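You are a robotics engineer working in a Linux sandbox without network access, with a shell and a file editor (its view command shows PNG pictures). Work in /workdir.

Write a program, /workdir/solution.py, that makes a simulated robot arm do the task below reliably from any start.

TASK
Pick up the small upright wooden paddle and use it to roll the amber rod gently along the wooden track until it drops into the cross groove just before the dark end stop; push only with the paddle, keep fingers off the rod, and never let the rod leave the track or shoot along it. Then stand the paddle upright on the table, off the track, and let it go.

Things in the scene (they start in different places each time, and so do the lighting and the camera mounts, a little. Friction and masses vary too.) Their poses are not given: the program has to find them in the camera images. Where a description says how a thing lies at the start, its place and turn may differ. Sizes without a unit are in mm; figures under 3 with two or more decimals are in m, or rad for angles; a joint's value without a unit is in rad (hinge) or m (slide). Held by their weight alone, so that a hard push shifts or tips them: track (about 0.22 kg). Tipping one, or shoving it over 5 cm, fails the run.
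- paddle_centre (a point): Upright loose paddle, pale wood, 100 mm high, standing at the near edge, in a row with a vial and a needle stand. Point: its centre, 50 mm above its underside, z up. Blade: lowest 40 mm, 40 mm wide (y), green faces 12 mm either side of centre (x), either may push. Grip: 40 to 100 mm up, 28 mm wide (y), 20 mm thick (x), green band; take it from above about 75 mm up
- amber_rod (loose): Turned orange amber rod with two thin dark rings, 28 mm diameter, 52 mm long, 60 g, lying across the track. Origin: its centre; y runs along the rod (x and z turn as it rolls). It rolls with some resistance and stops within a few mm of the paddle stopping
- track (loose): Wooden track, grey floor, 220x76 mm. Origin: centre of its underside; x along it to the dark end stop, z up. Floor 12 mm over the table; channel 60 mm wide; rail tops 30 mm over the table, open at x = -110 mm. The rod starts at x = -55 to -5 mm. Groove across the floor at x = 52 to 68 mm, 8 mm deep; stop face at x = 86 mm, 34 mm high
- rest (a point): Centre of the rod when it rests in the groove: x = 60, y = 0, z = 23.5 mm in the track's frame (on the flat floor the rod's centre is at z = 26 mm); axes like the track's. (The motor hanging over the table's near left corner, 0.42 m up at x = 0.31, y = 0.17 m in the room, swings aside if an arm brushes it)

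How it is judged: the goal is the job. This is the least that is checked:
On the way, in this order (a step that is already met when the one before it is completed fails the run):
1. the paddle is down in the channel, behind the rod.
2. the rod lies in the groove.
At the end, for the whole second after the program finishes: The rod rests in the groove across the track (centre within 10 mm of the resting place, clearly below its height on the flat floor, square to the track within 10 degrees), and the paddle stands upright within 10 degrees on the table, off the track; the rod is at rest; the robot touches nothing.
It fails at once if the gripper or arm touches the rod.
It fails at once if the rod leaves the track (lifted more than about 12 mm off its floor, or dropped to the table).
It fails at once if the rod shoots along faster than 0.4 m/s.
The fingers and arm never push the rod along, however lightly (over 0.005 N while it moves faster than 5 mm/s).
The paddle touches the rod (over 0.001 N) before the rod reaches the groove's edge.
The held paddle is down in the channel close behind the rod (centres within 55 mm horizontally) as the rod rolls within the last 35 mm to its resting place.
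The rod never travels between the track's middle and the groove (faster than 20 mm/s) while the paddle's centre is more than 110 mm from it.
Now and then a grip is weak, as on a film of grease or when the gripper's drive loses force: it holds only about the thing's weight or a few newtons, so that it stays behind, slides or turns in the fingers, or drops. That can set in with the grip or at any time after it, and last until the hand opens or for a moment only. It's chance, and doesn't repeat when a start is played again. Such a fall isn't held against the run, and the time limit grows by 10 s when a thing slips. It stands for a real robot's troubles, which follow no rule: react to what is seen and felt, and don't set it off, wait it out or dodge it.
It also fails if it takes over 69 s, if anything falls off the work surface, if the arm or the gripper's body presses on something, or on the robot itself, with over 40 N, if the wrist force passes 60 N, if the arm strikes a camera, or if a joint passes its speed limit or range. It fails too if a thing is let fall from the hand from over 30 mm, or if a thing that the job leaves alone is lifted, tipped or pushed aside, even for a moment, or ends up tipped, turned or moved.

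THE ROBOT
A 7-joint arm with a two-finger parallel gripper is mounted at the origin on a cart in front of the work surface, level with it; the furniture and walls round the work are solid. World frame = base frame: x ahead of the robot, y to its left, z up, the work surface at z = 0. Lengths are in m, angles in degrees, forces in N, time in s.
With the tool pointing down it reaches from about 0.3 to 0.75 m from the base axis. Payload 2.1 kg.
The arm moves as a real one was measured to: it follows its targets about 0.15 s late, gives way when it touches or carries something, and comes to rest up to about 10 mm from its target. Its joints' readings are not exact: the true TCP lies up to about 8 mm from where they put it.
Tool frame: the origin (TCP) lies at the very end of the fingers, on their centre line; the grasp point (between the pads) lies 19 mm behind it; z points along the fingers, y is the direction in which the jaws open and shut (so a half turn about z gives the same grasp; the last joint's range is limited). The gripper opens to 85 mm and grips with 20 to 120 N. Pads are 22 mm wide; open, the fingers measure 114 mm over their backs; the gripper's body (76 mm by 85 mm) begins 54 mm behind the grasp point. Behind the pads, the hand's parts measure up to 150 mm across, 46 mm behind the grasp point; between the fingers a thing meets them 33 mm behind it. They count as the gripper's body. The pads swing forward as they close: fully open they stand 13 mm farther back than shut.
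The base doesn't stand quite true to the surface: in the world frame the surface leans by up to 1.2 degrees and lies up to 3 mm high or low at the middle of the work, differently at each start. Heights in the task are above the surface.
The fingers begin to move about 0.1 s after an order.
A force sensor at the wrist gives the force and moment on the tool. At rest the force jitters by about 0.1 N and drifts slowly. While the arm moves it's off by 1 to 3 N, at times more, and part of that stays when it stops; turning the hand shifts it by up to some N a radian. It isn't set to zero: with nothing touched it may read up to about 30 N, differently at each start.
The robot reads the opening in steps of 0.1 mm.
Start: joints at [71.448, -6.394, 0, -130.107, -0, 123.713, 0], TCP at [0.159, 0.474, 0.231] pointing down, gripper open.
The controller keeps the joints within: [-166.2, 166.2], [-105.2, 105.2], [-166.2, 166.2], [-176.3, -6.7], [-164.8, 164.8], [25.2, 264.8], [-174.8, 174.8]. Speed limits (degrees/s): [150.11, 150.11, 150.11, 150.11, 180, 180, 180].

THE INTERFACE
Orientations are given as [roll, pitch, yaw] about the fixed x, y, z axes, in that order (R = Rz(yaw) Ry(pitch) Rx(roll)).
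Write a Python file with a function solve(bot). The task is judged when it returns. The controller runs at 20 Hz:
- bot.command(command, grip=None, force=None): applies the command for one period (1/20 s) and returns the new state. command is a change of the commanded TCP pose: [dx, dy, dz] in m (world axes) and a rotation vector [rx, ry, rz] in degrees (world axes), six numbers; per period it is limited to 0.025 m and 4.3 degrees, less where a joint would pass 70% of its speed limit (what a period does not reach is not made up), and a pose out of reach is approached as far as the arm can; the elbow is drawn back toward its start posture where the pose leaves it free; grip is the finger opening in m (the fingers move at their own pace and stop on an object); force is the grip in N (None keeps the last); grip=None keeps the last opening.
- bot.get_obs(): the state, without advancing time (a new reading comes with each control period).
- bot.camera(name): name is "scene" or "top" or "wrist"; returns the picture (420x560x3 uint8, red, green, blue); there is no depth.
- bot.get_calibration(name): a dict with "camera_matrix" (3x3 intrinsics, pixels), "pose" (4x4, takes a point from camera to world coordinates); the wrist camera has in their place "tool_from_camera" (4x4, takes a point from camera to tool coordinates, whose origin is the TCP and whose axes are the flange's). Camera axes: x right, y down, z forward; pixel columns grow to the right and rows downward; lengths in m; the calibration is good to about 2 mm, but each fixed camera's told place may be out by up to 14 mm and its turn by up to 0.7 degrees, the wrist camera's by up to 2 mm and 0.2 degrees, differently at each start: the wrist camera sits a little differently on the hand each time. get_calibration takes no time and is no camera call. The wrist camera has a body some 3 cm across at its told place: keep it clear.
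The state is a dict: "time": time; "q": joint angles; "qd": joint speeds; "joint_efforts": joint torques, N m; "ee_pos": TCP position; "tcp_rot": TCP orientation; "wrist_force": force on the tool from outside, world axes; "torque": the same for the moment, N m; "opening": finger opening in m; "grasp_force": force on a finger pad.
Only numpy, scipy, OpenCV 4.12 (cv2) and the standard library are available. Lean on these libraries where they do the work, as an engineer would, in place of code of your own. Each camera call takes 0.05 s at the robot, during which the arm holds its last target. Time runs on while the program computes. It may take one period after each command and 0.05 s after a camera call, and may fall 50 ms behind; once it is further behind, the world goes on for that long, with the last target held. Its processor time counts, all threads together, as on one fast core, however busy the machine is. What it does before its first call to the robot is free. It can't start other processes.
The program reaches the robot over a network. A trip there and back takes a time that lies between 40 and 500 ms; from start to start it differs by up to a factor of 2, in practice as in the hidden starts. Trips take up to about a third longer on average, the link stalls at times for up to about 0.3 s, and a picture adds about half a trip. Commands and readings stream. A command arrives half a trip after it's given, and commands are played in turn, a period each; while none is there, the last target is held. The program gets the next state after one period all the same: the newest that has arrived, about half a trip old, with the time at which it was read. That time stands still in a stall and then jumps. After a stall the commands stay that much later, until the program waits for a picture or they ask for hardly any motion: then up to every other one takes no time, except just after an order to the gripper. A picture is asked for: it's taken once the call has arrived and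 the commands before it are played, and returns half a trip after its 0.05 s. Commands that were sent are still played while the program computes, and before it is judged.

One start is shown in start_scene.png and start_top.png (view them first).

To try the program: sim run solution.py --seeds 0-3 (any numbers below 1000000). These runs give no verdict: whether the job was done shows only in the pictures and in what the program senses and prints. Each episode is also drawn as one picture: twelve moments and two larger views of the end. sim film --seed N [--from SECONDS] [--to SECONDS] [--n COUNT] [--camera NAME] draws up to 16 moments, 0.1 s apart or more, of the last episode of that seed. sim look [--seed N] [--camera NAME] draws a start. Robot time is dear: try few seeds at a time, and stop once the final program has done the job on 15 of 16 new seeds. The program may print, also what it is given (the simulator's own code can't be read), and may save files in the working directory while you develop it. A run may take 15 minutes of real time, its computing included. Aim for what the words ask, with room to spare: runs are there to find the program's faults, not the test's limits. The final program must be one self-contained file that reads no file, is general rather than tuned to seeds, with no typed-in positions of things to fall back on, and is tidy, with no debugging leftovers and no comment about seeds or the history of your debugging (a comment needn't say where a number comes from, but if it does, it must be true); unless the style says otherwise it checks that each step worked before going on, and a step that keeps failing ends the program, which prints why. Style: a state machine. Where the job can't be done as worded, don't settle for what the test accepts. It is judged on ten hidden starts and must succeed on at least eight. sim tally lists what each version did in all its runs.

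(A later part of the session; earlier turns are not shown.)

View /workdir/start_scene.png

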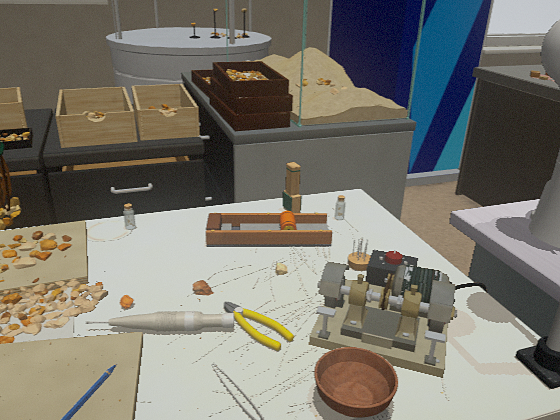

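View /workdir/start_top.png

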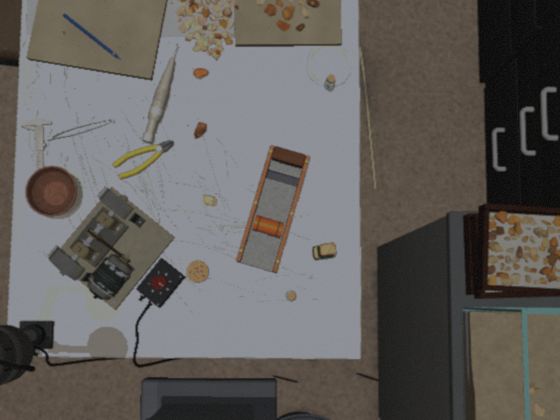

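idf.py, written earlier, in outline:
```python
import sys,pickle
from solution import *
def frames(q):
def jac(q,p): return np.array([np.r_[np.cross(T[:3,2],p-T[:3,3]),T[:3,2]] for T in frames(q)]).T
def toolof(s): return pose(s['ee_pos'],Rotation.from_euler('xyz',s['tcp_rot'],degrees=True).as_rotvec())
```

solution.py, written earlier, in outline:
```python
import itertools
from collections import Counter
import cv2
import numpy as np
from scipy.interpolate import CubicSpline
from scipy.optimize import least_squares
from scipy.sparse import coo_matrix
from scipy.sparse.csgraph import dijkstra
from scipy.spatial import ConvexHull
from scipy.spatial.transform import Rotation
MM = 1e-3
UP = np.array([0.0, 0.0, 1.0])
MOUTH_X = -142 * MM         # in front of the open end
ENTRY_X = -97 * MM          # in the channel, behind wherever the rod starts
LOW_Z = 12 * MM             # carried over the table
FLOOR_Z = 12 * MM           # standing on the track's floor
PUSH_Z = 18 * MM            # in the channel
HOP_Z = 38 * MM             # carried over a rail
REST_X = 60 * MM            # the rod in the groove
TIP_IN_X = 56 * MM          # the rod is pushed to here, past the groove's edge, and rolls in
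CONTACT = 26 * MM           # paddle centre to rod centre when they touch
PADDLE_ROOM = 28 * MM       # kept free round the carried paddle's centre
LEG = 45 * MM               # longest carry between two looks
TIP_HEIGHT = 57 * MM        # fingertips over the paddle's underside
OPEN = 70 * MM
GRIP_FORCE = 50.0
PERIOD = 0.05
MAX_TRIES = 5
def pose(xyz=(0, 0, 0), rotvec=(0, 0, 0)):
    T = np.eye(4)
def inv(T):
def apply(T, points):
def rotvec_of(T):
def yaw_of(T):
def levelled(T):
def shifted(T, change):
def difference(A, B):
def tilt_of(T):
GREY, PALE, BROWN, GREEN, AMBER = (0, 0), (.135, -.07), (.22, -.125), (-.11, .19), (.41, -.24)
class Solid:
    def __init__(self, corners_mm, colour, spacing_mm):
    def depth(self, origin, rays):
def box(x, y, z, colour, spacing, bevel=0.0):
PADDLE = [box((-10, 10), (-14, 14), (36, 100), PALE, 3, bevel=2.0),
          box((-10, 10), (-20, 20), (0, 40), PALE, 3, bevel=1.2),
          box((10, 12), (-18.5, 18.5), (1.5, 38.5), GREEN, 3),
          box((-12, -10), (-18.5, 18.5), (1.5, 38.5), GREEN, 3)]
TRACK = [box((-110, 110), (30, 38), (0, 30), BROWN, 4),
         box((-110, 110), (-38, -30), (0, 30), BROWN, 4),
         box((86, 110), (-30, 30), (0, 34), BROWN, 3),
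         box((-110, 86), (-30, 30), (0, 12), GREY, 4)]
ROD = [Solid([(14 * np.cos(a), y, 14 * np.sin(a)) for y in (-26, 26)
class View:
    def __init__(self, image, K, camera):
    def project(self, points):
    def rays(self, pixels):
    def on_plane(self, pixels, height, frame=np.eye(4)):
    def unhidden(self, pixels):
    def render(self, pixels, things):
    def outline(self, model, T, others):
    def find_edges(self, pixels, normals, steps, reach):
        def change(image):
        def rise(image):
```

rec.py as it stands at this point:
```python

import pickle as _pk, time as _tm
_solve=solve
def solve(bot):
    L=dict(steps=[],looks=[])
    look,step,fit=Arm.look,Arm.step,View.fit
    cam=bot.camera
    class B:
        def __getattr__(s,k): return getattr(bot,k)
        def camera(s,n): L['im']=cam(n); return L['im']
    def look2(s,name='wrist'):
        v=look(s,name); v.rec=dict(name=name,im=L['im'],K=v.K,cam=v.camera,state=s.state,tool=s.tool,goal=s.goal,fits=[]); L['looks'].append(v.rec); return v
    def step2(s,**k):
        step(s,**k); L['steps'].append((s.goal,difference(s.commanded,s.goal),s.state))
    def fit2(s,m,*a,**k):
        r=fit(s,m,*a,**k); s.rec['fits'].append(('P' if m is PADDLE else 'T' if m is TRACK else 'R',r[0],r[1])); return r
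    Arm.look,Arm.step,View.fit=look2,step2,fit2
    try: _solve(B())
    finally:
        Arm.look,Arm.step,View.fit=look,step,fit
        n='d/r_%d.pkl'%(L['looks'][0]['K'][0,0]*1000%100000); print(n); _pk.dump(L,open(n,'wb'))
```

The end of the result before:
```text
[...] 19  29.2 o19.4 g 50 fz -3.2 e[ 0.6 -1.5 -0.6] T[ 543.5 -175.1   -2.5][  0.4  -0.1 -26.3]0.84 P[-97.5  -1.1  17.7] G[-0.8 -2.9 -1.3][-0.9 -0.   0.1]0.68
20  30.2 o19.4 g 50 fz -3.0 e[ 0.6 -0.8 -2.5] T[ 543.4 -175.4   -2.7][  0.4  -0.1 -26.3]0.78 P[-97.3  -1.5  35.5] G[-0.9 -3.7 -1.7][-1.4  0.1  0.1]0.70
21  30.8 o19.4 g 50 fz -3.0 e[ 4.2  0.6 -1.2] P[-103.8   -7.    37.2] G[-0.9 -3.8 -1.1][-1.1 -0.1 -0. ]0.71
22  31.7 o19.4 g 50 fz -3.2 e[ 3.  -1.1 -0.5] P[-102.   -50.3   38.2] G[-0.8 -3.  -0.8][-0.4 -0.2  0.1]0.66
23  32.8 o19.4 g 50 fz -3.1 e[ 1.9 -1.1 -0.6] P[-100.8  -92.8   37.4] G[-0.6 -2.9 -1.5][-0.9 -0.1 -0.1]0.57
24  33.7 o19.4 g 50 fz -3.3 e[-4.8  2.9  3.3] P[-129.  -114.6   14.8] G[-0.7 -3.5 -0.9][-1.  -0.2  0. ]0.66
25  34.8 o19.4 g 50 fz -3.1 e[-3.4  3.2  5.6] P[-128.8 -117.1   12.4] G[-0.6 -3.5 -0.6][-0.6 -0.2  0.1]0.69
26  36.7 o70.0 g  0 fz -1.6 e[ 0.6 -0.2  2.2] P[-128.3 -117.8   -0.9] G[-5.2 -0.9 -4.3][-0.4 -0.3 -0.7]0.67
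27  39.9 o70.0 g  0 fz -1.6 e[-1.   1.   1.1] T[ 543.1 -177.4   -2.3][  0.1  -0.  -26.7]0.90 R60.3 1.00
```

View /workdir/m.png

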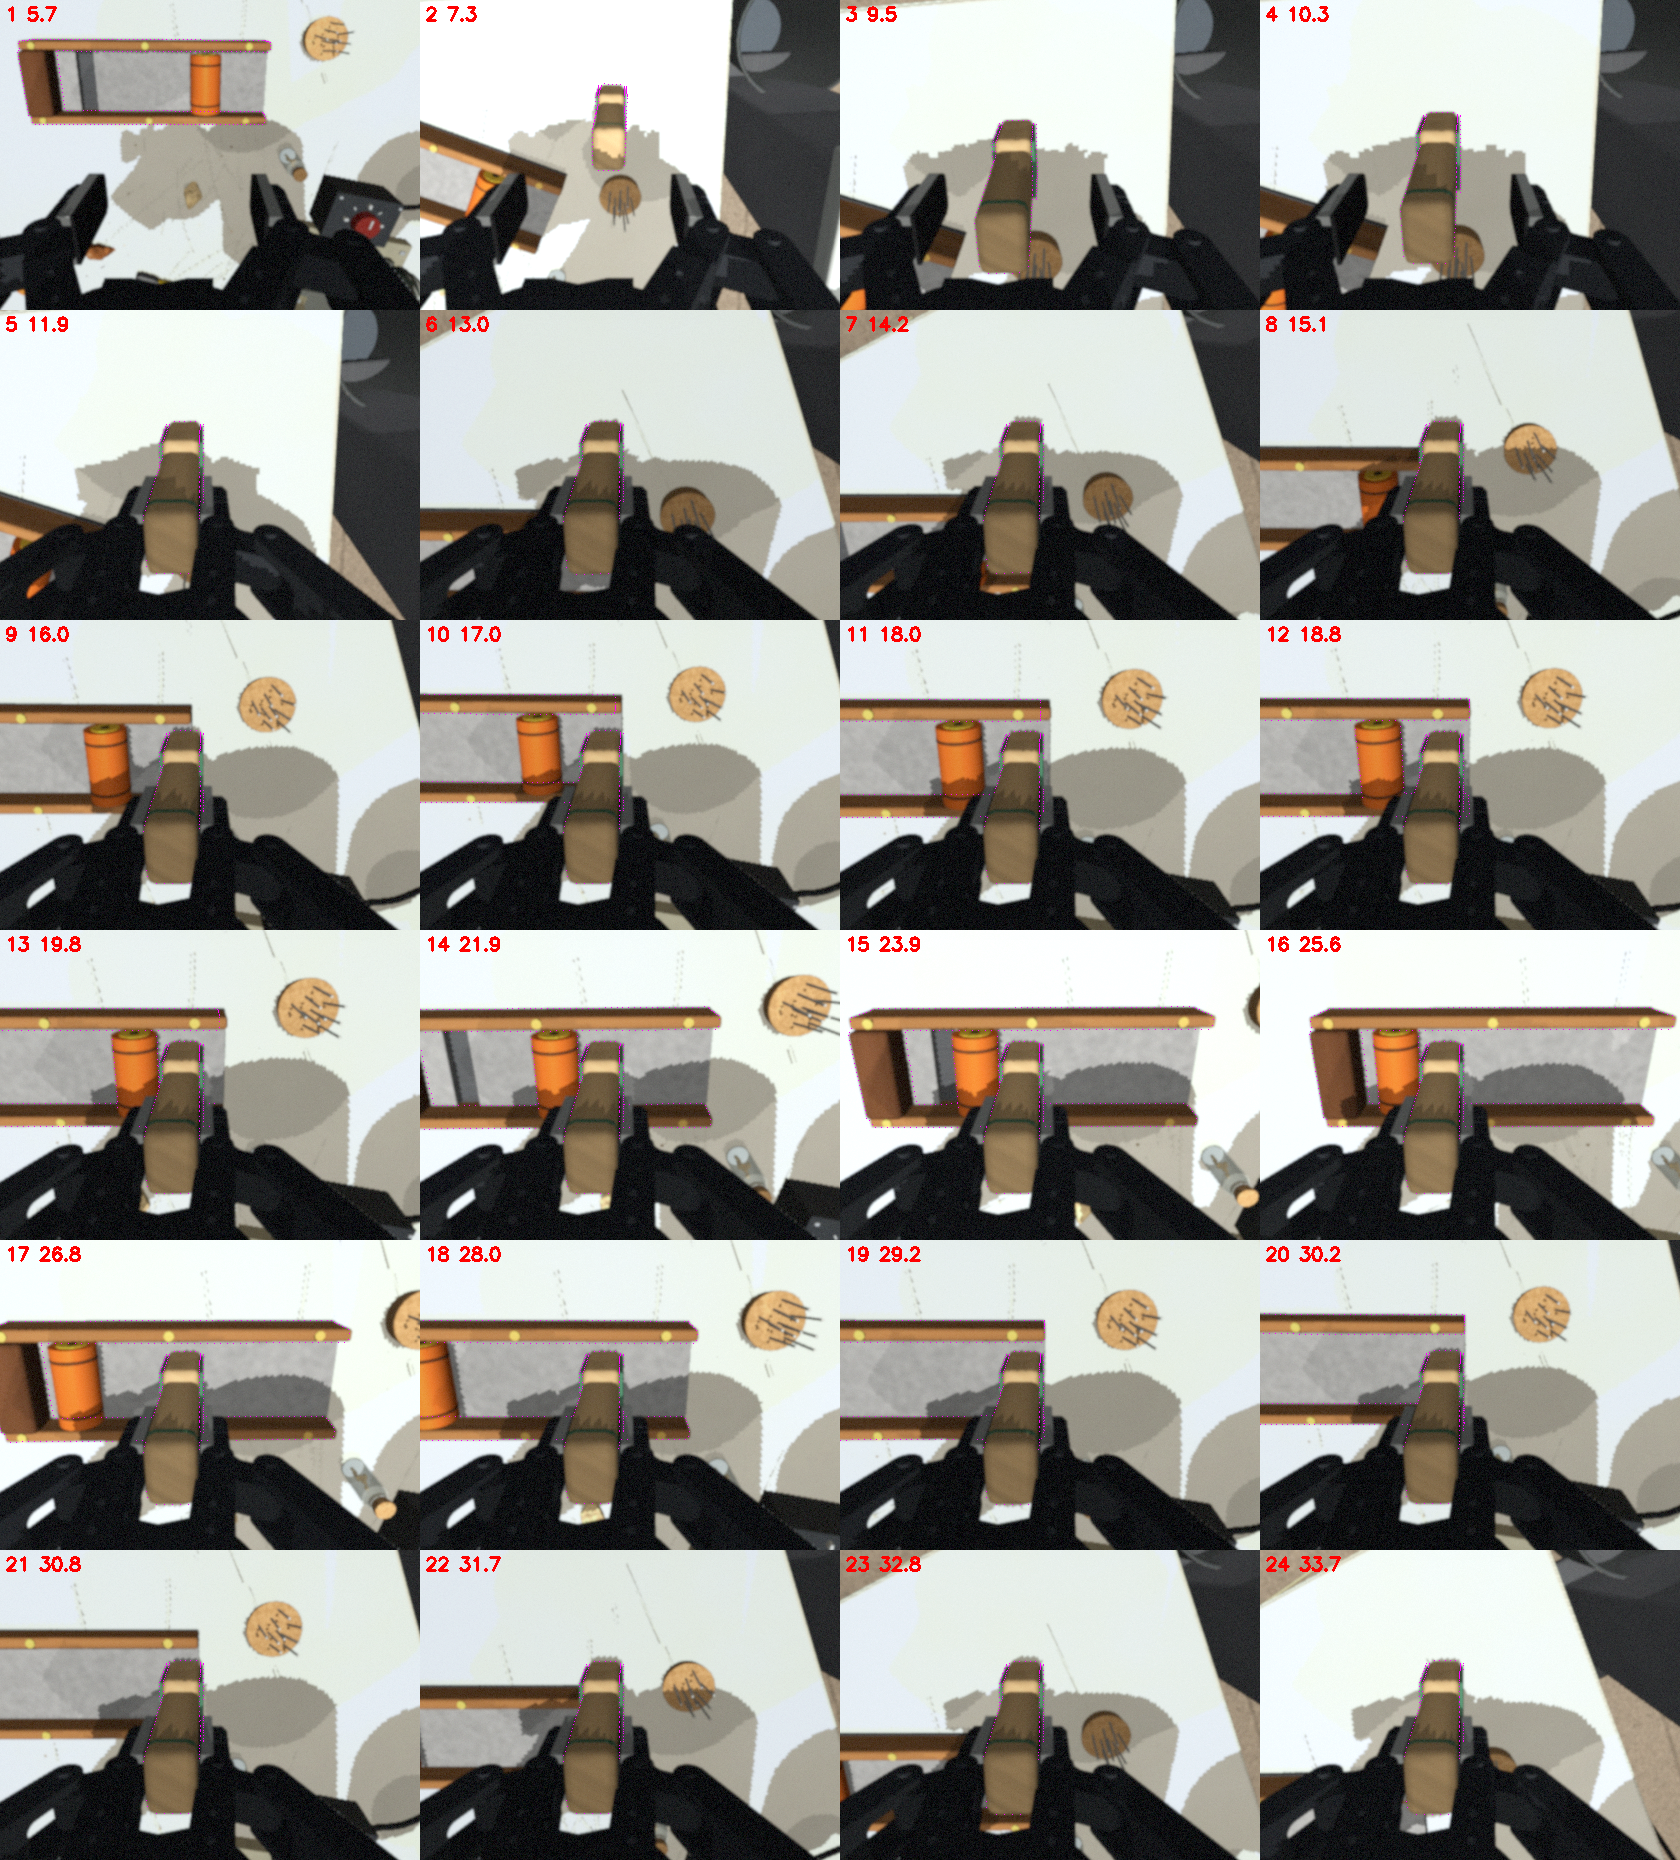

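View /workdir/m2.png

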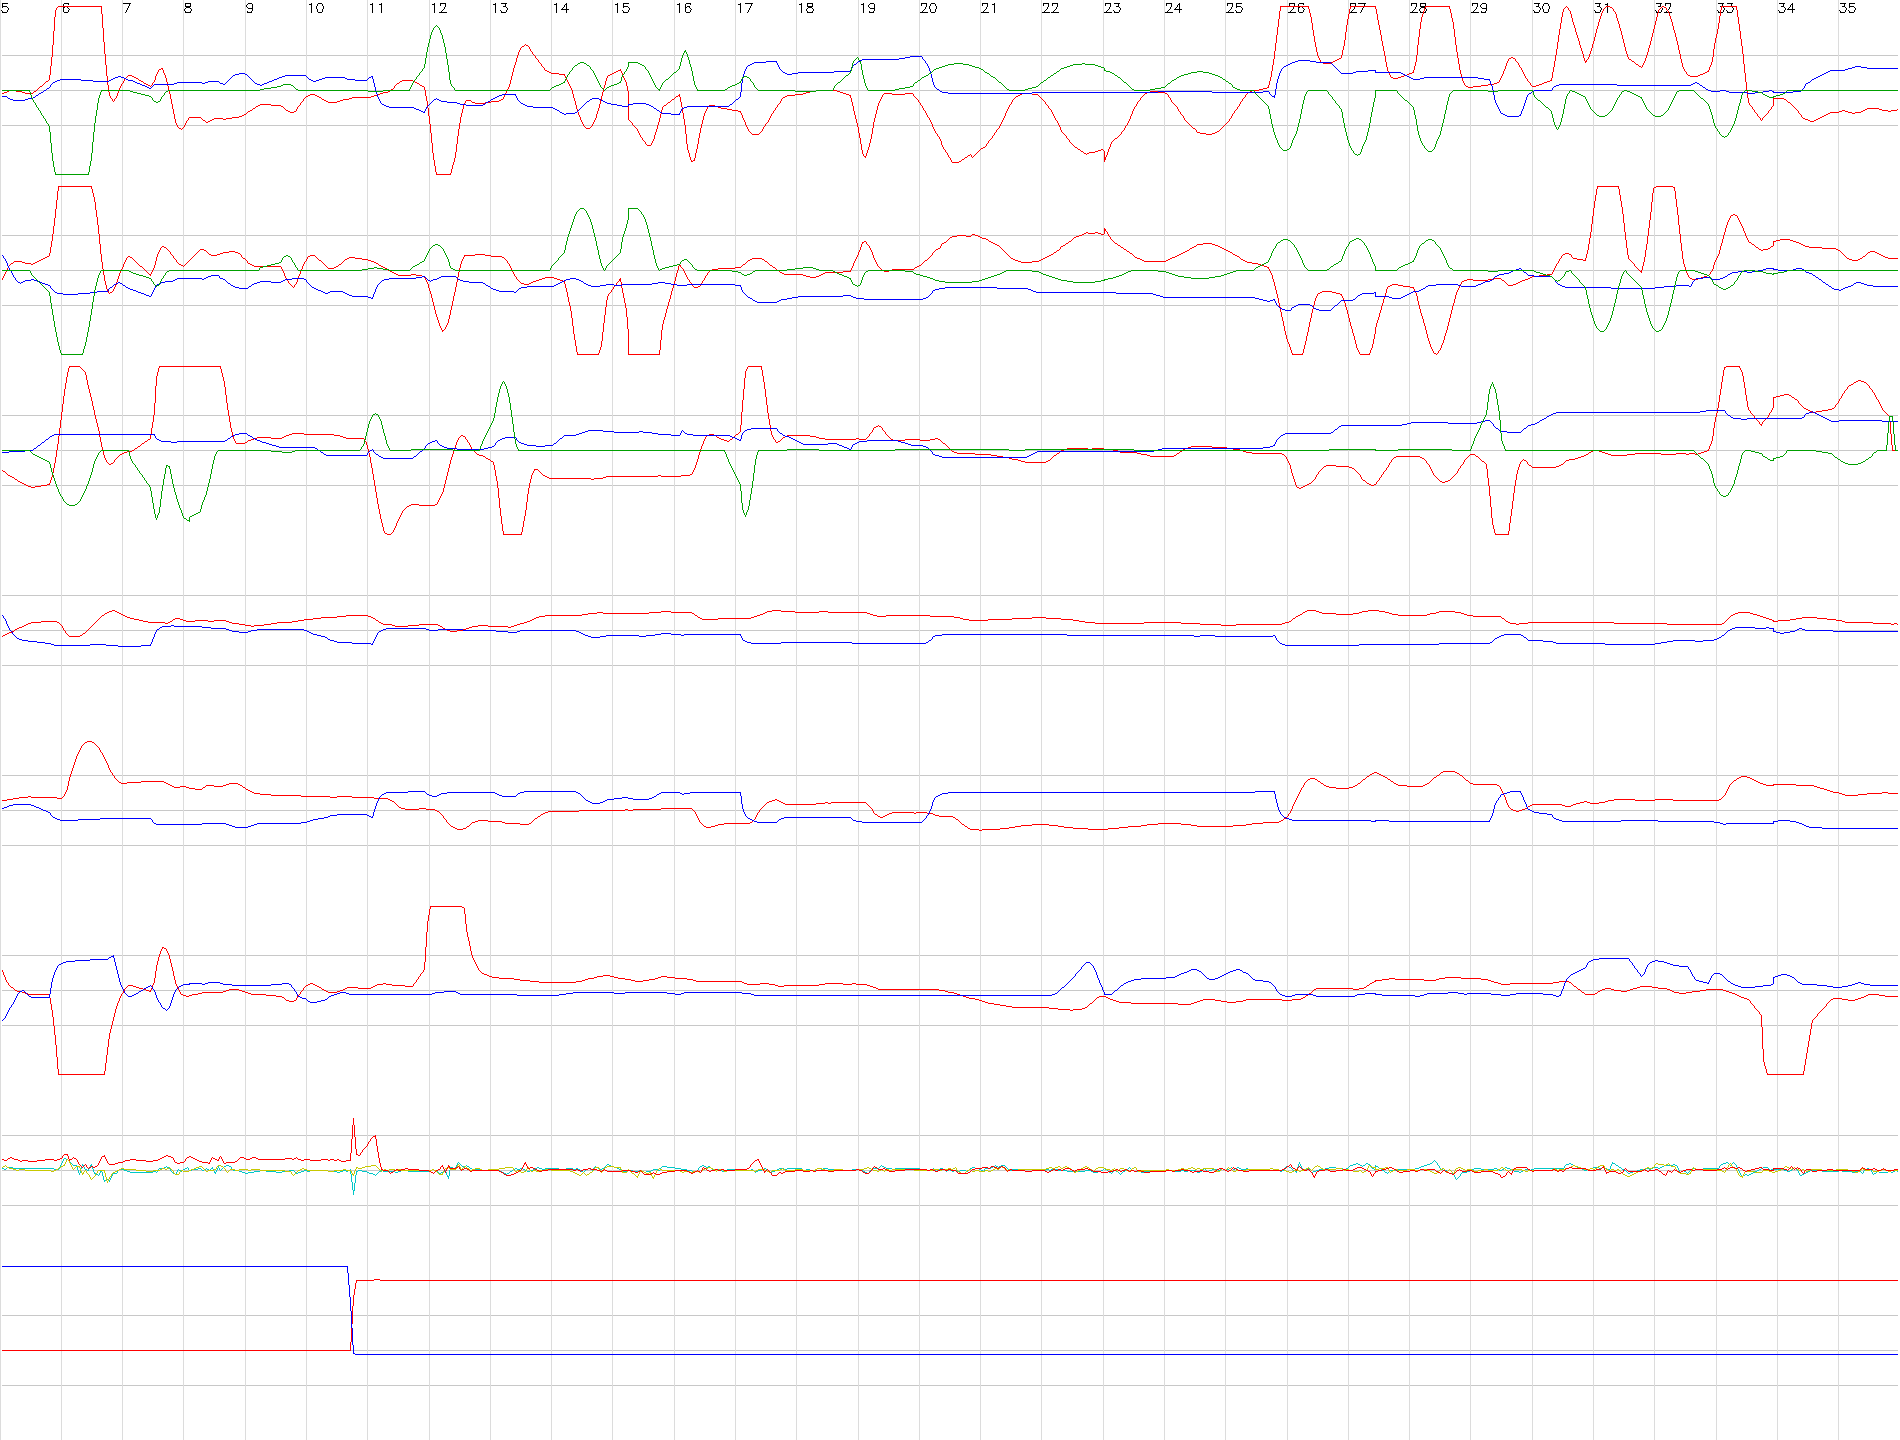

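```bash
cd /workdir; mv d/r_48317.pkl d/s5.pkl; sed -i "s/(L\['looks'\]\[0\]\['K'\]\[0,0\]\*1000%100000)/(abs(L['looks'][0]['cam'][0,3])*1e7%100000)/" rec.py; python3 idf.py d/s5.pkl
cat > t7.py <<'E'
import pickle
from solution import *
np.set_printoptions(precision=2,suppress=True,linewidth=200)
L=pickle.load(open('d/s5.pkl','rb'));tr=L['looks'][1]['fits'][0][1];O=[]
for i in (10,13):
    r=L['looks'][i];v=View(r['im'],r['K'],r['cam']);P=[f for f in r['fits'] if f[0]=='P'][0][1]
    pts,n,st=v.outline(TRACK,tr,[(PADDLE,P)]);px=v.project(apply(tr,pts));off,f=v.find_edges(px,n,st,10)
    o=cv2.resize(r['im'][...,::-1],None,fx=6,fy=6,interpolation=cv2.INTER_CUBIC)
    for a,b,k in zip(px,px+off[:,None]*n,f):
        cv2.circle(o,tuple((a*6+2.5).astype(int).tolist()),2,(255,0,255),-1);cv2.line(o,tuple((a*6+2.5).astype(int).tolist()),tuple((b*6+2.5).astype(int).tolist()),(0,255,0) if k else (0,0,255),1)
    O.append(o[150*6:310*6,170*6:330*6])
cv2.imwrite('m.png',np.hstack(O))
for g,t,s in L['steps']:
    if 10.8<s['time']<12 or 13<s['time']<14.2: print(round(s['time'],2),round(g[2,3]*1e3,1),round(s['ee_pos'][2]*1e3,1),t[:3]*1e3,s['q'],s['joint_efforts'])
E
python3 t7.py
```

View /workdir/m.png

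```text
[ 0.   -0.    0.28]
3 265 [-0.004 -0.16  -0.059 -0.055 -0.436 -0.515 -0.469 -1.397  2.728 -1.47   1.382  0.361  0.644] [3.183 1.798 2.6   1.282 3.632 2.287] [3.023 1.73  2.257 1.117 2.294 1.628]
4 265 [-0.006 -0.16  -0.059 -0.048 -0.454 -0.536 -0.484 -1.264  2.607 -1.503  1.334  0.38   0.658] [3.105 1.705 2.517 1.298 3.628 2.297] [2.813 1.649 2.186 1.129 2.211 1.576]
5 265 [-0.007 -0.162 -0.058 -0.042 -0.471 -0.558 -0.497 -1.135  2.48  -1.566  1.29   0.41   0.673] [3.066 1.643 2.448 1.314 3.621 2.312] [2.628 1.596 2.116 1.145 2.125 1.538]
10.82 52.5 54.2 [ 1.43 -3.81 -0.81] [ -21.5     4.95   -8.66 -148.24    2.08  152.47 -116.99] [ -1.8  -26.52  -0.16  17.2   -0.31   3.38   0.19]
10.87 52.5 54.2 [ 1.42 -3.82 -0.81] [ -21.64    4.95   -8.54 -148.24    2.09  152.47 -116.99] [ -1.81 -26.54  -0.14  17.21  -0.32   3.4    0.19]
10.93 52.5 54.2 [ 1.41 -3.83 -0.81] [ -21.79    4.95   -8.41 -148.24    2.08  152.47 -116.99] [ -1.8  -26.52  -0.12  17.23  -0.33   3.35   0.22]
10.97 53.1 54.2 [ 1.41 -3.83 -0.81] [ -21.93    4.95   -8.28 -148.24    2.08  152.48 -116.99] [ -1.82 -26.55  -0.18  17.19  -0.34   3.37   0.19]
11.03 54.7 54.1 [ 1.77 -3.98 -0.2 ] [ -22.06    4.95   -8.16 -148.24    2.09  152.48 -116.99] [ -1.84 -26.53  -0.14  17.22  -0.39   3.38   0.2 ]
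11.07 57.0 54.1 [ 1.95 -4.06  0.1 ] [ -22.18    4.95   -8.04 -148.24    2.08  152.48 -116.99] [ -1.81 -26.65  -0.12  17.29  -0.42   3.38   0.2 ]
11.12 59.6 54.1 [ 0.1  -2.88 -0.44] [ -22.31    4.95   -7.92 -148.24    2.09  152.48 -116.99] [ -1.78 -27.11  -0.11  17.52  -0.42   3.37   0.22]
11.18 62.2 54.2 [-1.22 -2.04 -0.84] [ -22.44    4.95   -7.8  -148.23    2.08  152.48 -116.99] [ -1.77 -28.07  -0.08  18.02  -0.38   3.38   0.22]
11.22 64.5 54.2 [-1.87 -1.62 -1.05] [ -22.56    4.95   -7.7  -148.22    2.09  152.48 -116.99] [ -1.74 -28.98  -0.03  18.47  -0.36   3.2    0.22]
11.27 66.1 54.3 [-2.2  -1.41 -1.15] [ -22.67    4.95   -7.6  -148.21    2.08  152.48 -116.99] [ -1.67 -29.6    0.01  18.58  -0.37   2.82   0.2 ]
11.32 66.7 54.3 [-2.37 -1.31 -1.2 ] [ -22.83    4.95   -7.48 -148.19    2.09  152.48 -116.99] [ -1.63 -30.46   0.08  18.76  -0.31   2.45   0.23]
11.38 66.7 54.6 [-2.45 -1.26 -1.23] [ -22.96    4.93   -7.37 -148.17    2.09  152.48 -116.99] [ -1.63 -30.87   0.1   18.85  -0.32   2.2    0.24]
11.42 66.7 55.1 [-2.49 -1.23 -1.24] [ -23.06    4.88   -7.28 -148.15    2.08  152.48 -116.99] [ -1.61 -30.85   0.11  18.81  -0.31   2.     0.26]
11.47 66.7 56.0 [-2.51 -1.22 -1.25] [ -23.18    4.77   -7.17 -148.14    2.08  152.48 -116.99] [ -1.61 -30.45   0.11  18.56  -0.3    1.85   0.24]
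11.52 66.7 56.9 [-2.51 -1.21 -1.26] [ -23.3     4.63   -7.06 -148.15    2.08  152.42 -116.99] [ -1.61 -30.03   0.14  18.36  -0.28   1.84   0.26]
11.57 66.7 57.9 [-2.52 -1.21 -1.27] [ -23.43    4.48   -6.94 -148.15    2.09  152.32 -116.99] [ -1.64 -29.71   0.09  18.2   -0.31   1.87   0.24]
11.62 66.7 58.5 [-2.52 -1.21 -1.27] [ -23.54    4.39   -6.83 -148.14    2.09  152.24 -116.99] [ -1.65 -29.62   0.12  18.14  -0.35   1.89   0.26]
11.68 66.7 58.8 [-2.53 -1.21 -1.28] [ -23.65    4.34   -6.73 -148.14    2.09  152.18 -116.99] [ -1.65 -29.6    0.09  18.14  -0.33   1.89   0.24]
11.72 66.7 58.9 [-2.53 -1.22 -1.28] [ -23.76    4.32   -6.62 -148.15    2.09  152.16 -116.99] [ -1.65 -29.71   0.13  18.22  -0.34   1.86   0.25]
11.93 66.7 58.8 [-3.2  -0.87  0.23] [ -24.14    4.32   -6.24 -148.14    2.08  152.13 -116.99] [ -1.62 -29.74   0.08  18.23  -0.36   1.88   0.24]
11.97 66.7 58.8 [-2.37 -1.36  0.79] [ -24.2     4.32   -6.19 -148.14    2.08  152.13 -116.99] [ -1.6  -29.79   0.1   18.24  -0.37   1.9    0.25]
13.06 68.1 66.4 [-1.25 -2.83  0.52] [ -23.58    5.19   -3.55 -145.38    2.08  150.83  -92.85] [ -1.52 -28.4   -0.69  19.26  -0.27   1.95   0.36]
13.12 71.1 66.4 [-0.91 -2.98  1.16] [ -23.58    5.19   -3.55 -145.38    2.08  150.83  -92.83] [ -1.53 -28.38  -0.69  19.25  -0.25   1.95   0.34]
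13.17 75.4 66.5 [-0.74 -3.05  1.48] [ -23.58    5.19   -3.54 -145.37    2.08  150.83  -92.83] [ -1.64 -28.78  -0.76  19.76  -0.27   1.99   0.35]
13.22 80.3 66.7 [-0.66 -3.09  1.64] [ -23.59    5.19   -3.54 -145.32    2.09  150.81  -92.83] [ -1.7  -29.48  -0.78  20.04  -0.3    1.97   0.36]
13.27 85.1 67.4 [-0.61 -3.11  1.72] [ -23.6     5.19   -3.54 -145.18    2.08  150.71  -92.83] [ -1.69 -30.74  -0.67  20.28  -0.35   1.97   0.37]
13.31 89.4 68.4 [-0.6  -3.12  1.77] [ -23.61    5.19   -3.54 -144.98    2.09  150.52  -92.83] [ -1.66 -31.91  -0.64  20.33  -0.4    1.96   0.36]
13.37 92.4 70.5 [-0.59 -3.14  1.79] [ -23.62    5.16   -3.54 -144.58    2.08  150.08  -92.82] [ -1.67 -33.21  -0.55  20.33  -0.42   1.97   0.36]
13.42 93.5 73.1 [-0.61 -3.16  1.8 ] [ -23.64    5.01   -3.54 -144.21    2.08  149.53  -92.81] [ -1.67 -33.16  -0.5   19.98  -0.52   1.91   0.36]
13.47 93.5 76.6 [-1.51 -2.73  1.19] [ -23.65    4.71   -3.54 -143.88    2.08  148.9   -92.8 ] [ -1.64 -32.9   -0.46  19.87  -0.53   1.93   0.36]
13.52 93.5 80.6 [-1.97 -2.53  0.88] [ -23.67    4.28   -3.54 -143.63    2.07  148.22  -92.78] [ -1.7  -31.85  -0.41  19.5   -0.53   1.86   0.37]
13.57 93.5 84.5 [-2.2  -2.45  0.72] [ -23.69    3.79   -3.54 -143.5     2.04  147.6   -92.76] [ -1.67 -30.39  -0.34  18.98  -0.5    1.77   0.37]
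13.62 93.5 87.7 [-2.33 -2.42  0.64] [ -23.72    3.32   -3.55 -143.48    2.01  147.09  -92.74] [ -1.68 -29.28  -0.23  18.54  -0.51   1.79   0.39]
13.67 93.5 89.7 [-2.39 -2.42  0.6 ] [ -23.74    2.99   -3.54 -143.48    1.98  146.66  -92.72] [ -1.65 -28.89  -0.17  18.27  -0.47   1.83   0.41]
13.72 93.5 90.7 [-2.43 -2.42  0.58] [ -23.77    2.81   -3.54 -143.48    1.95  146.39  -92.7 ] [ -1.63 -29.07  -0.09  18.31  -0.49   1.84   0.36]
13.77 93.5 90.7 [-2.45 -2.42  0.57] [ -23.79    2.78   -3.55 -143.49    1.92  146.26  -92.7 ] [ -1.63 -29.45   0.01  18.52  -0.48   1.82   0.35]
13.82 93.5 90.4 [-2.47 -2.43  0.57] [ -23.8     2.78   -3.54 -143.54    1.91  146.24  -92.69] [ -1.63 -29.66   0.1   18.92  -0.46   1.85   0.39]
13.87 93.5 89.9 [-2.47 -2.42  0.57] [ -23.81    2.78   -3.54 -143.61    1.9   146.24  -92.68] [ -1.62 -29.81   0.14  19.12  -0.47   1.92   0.37]
13.91 93.5 89.7 [-2.47 -2.42  0.57] [ -23.83    2.78   -3.54 -143.65    1.89  146.24  -92.68] [ -1.64 -29.84   0.18  19.16  -0.49   1.96   0.37]
13.97 93.5 89.5 [-2.48 -2.42  0.57] [ -23.83    2.78   -3.54 -143.68    1.87  146.24  -92.68] [ -1.65 -29.85   0.25  19.14  -0.48   1.93   0.37]
14.02 93.5 89.5 [-2.48 -2.42  0.58] [ -23.85    2.78   -3.54 -143.68    1.86  146.24  -92.67] [ -1.66 -29.81   0.27  19.09  -0.49   1.95   0.38]
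```

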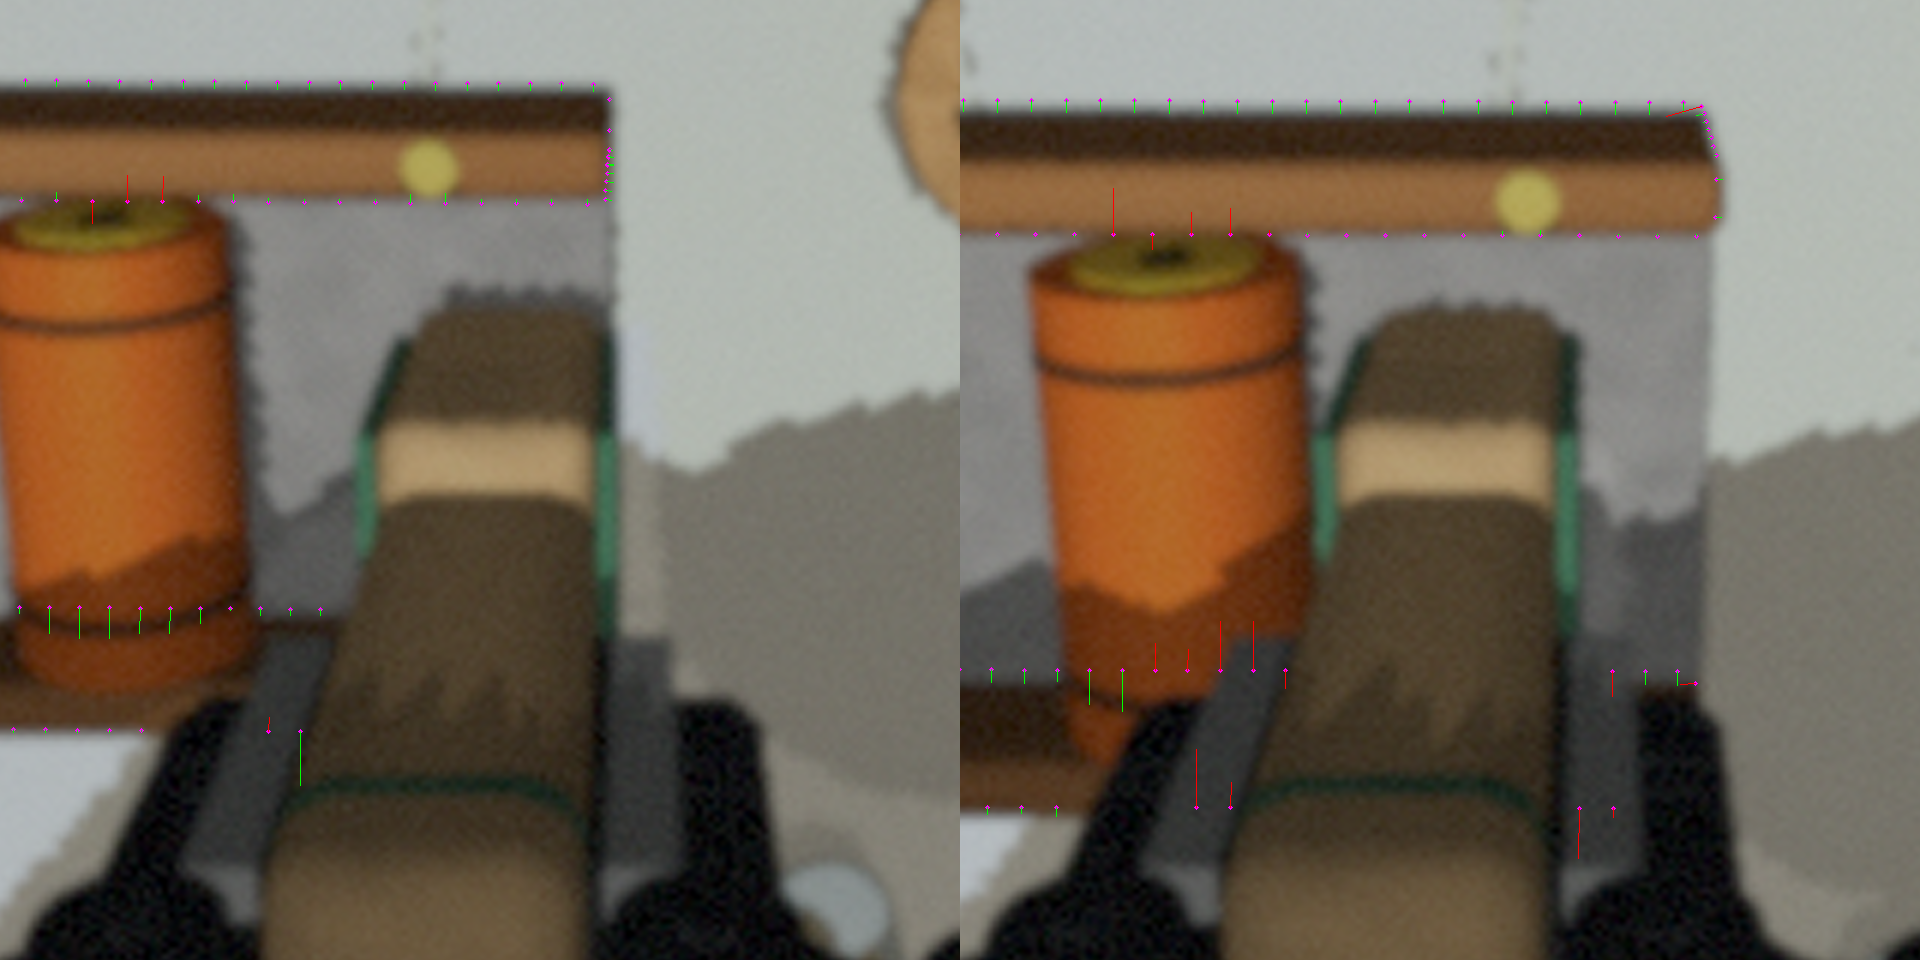

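```bash
cd /workdir; cat > idf2.py <<'E'
from idf import *
from scipy.optimize import least_squares
D=[]
for f in ('d/p1.pkl','d/s5.pkl'):
  S=load(f);q=np.array([s['q'] for _,s in S]);sg=np.zeros(7);R=[]
  for i in range(10,len(S)):
    s=S[i][1];dq=q[i]-q[i-1];sg=np.where(np.abs(dq)>.02,np.sign(dq),sg)
    sp=np.linalg.norm(difference(S[i][0],S[i-8][0])*[1,1,1,.3,.3,.3])/.4
    if sp<0.015 and s['ee_pos'][2]<.3 and np.abs(s['qd']).max()<4:
        R.append((jac(s['q'],s['ee_pos']),sg.copy(),difference(toolof(s),S[i-5][0]),s['grasp_force']>3,s['joint_efforts'],s['q']))
  w=np.array([1,1,1,.2,.2,.2])*1e3
  for kx,kr,ks in((0,0,8),(400,15,1),(750,15,1),(750,15,2),(1500,15,1)):
    A=[];b=[]
    for J,sg,e,h,_,_ in R:
        C=J@np.linalg.inv(ks*np.diag([40,30,50,25,35,25,10.])+J.T@np.diag([kx]*3+[kr]*3)@J)*w[:,None]
        A.append(np.c_[-C*sg,C@J.T@[0,0,-1.*h,0,0,0],np.eye(6)]);b.append(e*w)
    A=np.vstack(A);b=np.concatenate(b);x=np.linalg.lstsq(A,b,rcond=None)[0]
    print(kx,kr,ks,len(R),x.round(2),b.reshape(-1,6).std(0).round(1),(b-A@x).reshape(-1,6).std(0).round(1))
E
python3 idf2.py
cat > t8.py <<'E'
import pickle
from solution import *
np.set_printoptions(precision=1,suppress=True,linewidth=200)
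L=pickle.load(open('d/s5.pkl','rb'));O=[]
for i in (1,14,15,16,17,18,27):
    r=L['looks'][i];v=View(r['im'],r['K'],r['cam']);tr=[f for f in r['fits'] if f[0]=='T'][0][1]
    x=np.arange(40,120,.25);out=[]
    for z,xs in ((12,np.arange(78,94,.25)),(34,np.arange(104,116,.25)),(30,np.arange(-116,-104,.25)),(12,np.arange(46,58,.25)),(12,np.arange(62,74,.25))):
        ys=np.arange(-20,-5) if z!=30 else np.arange(-36,-32)
        X,Y=np.meshgrid(xs,ys);g=v.project(apply(tr,np.dstack([X,Y,X*0+z])*MM)).astype(np.float32)
        pr=cv2.remap(v.light,g,None,1).mean(0);out.append(xs[np.abs(np.gradient(pr)).argmax()])
    print(i,out)
E
python3 t8.py
```

```text
0 0 8 64 [ 0.09  0.16  0.24  0.72  3.51  3.13  1.17 -0.   -1.82  0.91 -0.53 -0.31  0.5  -0.42] [1.7 1.2 0.9 2.2 3.6 2.7] [1.4 1.  0.8 0.9 1.5 0.5]
400 15 1 64 [-0.12  0.1  -0.21  0.05  0.89  0.9   0.39  0.   -1.8   0.2  -0.57  0.18  0.42  0.05] [1.7 1.2 0.9 2.2 3.6 2.7] [0.7 0.9 2.1 0.3 1.4 0.4]
750 15 1 64 [-0.04  0.19 -0.18  0.12  0.87  1.11  0.4   0.   -1.84 -0.27 -0.63  0.16  0.52 -0.01] [1.7 1.2 0.9 2.2 3.6 2.7] [0.7 1.  1.9 0.2 0.9 0.4]
750 15 2 64 [ 0.03  0.22 -0.1   0.29  1.46  1.71  0.57 -0.   -1.9  -0.08 -0.57  0.11  0.47 -0.39] [1.7 1.2 0.9 2.2 3.6 2.7] [0.7 0.9 1.9 0.4 1.1 0.5]
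1500 15 1 64 [-0.    0.34 -0.16 -0.02  0.85  1.36  0.4  -0.   -1.89 -0.53 -0.66  0.13  0.62 -0.01] [1.7 1.2 0.9 2.2 3.6 2.7] [0.8 1.1 1.5 0.2 0.7 0.4]
0 0 8 174 [ 0.11  0.91  0.46  0.37  1.91  2.15  0.58  0.7  -0.12  2.15 -0.72  1.44 -0.06  0.72] [3.1 1.5 2.4 1.2 3.4 1.8] [2.3 1.4 2.  1.1 1.9 1.2]
400 15 1 174 [ 0.06  0.73  0.48  0.11  0.39  0.91  0.2  -0.5  -0.59  2.69 -3.32  1.47  0.62  0.42] [3.1 1.5 2.4 1.2 3.4 1.8] [1.9 1.1 1.6 1.2 1.3 1.2]
750 15 1 174 [ 0.27  1.07  0.91  0.14  0.38  1.02  0.2  -0.81 -0.42  2.77 -3.32  1.44  0.72  0.45] [3.1 1.5 2.4 1.2 3.4 1.8] [2.  1.  1.4 1.2 1.1 1.2]
750 15 2 174 [ 0.23  1.39  0.91  0.29  0.73  1.71  0.28 -0.69 -0.53  2.69 -3.11  1.44  0.63  0.63] [3.1 1.5 2.4 1.2 3.4 1.8] [1.8 1.1 1.4 1.3 1.2 1.2]
1500 15 1 174 [ 0.65  1.77  1.61  0.05  0.34  1.13  0.21 -1.31 -0.4   2.85 -3.2   1.44  0.89  0.44] [3.1 1.5 2.4 1.2 3.4 1.8] [2.1 1.  1.2 1.2 1.1 1.2]
1 [np.float64(88.25), np.float64(110.0), np.float64(-110.75), np.float64(52.5), np.float64(68.75)]
14 [np.float64(88.25), np.float64(110.0), np.float64(-111.25), np.float64(52.25), np.float64(68.75)]
15 [np.float64(88.0), np.float64(110.0), np.float64(-111.5), np.float64(53.0), np.float64(68.5)]
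16 [np.float64(87.75), np.float64(110.0), np.float64(-111.5), np.float64(47.25), np.float64(73.25)]
17 [np.float64(88.0), np.float64(110.0), np.float64(-111.5), np.float64(46.5), np.float64(62.0)]
18 [np.float64(89.5), np.float64(104.0), np.float64(-110.5), np.float64(48.0), np.float64(62.0)]
27 [np.float64(88.5), np.float64(110.0), np.float64(-110.75), np.float64(47.75), np.float64(62.0)]
```

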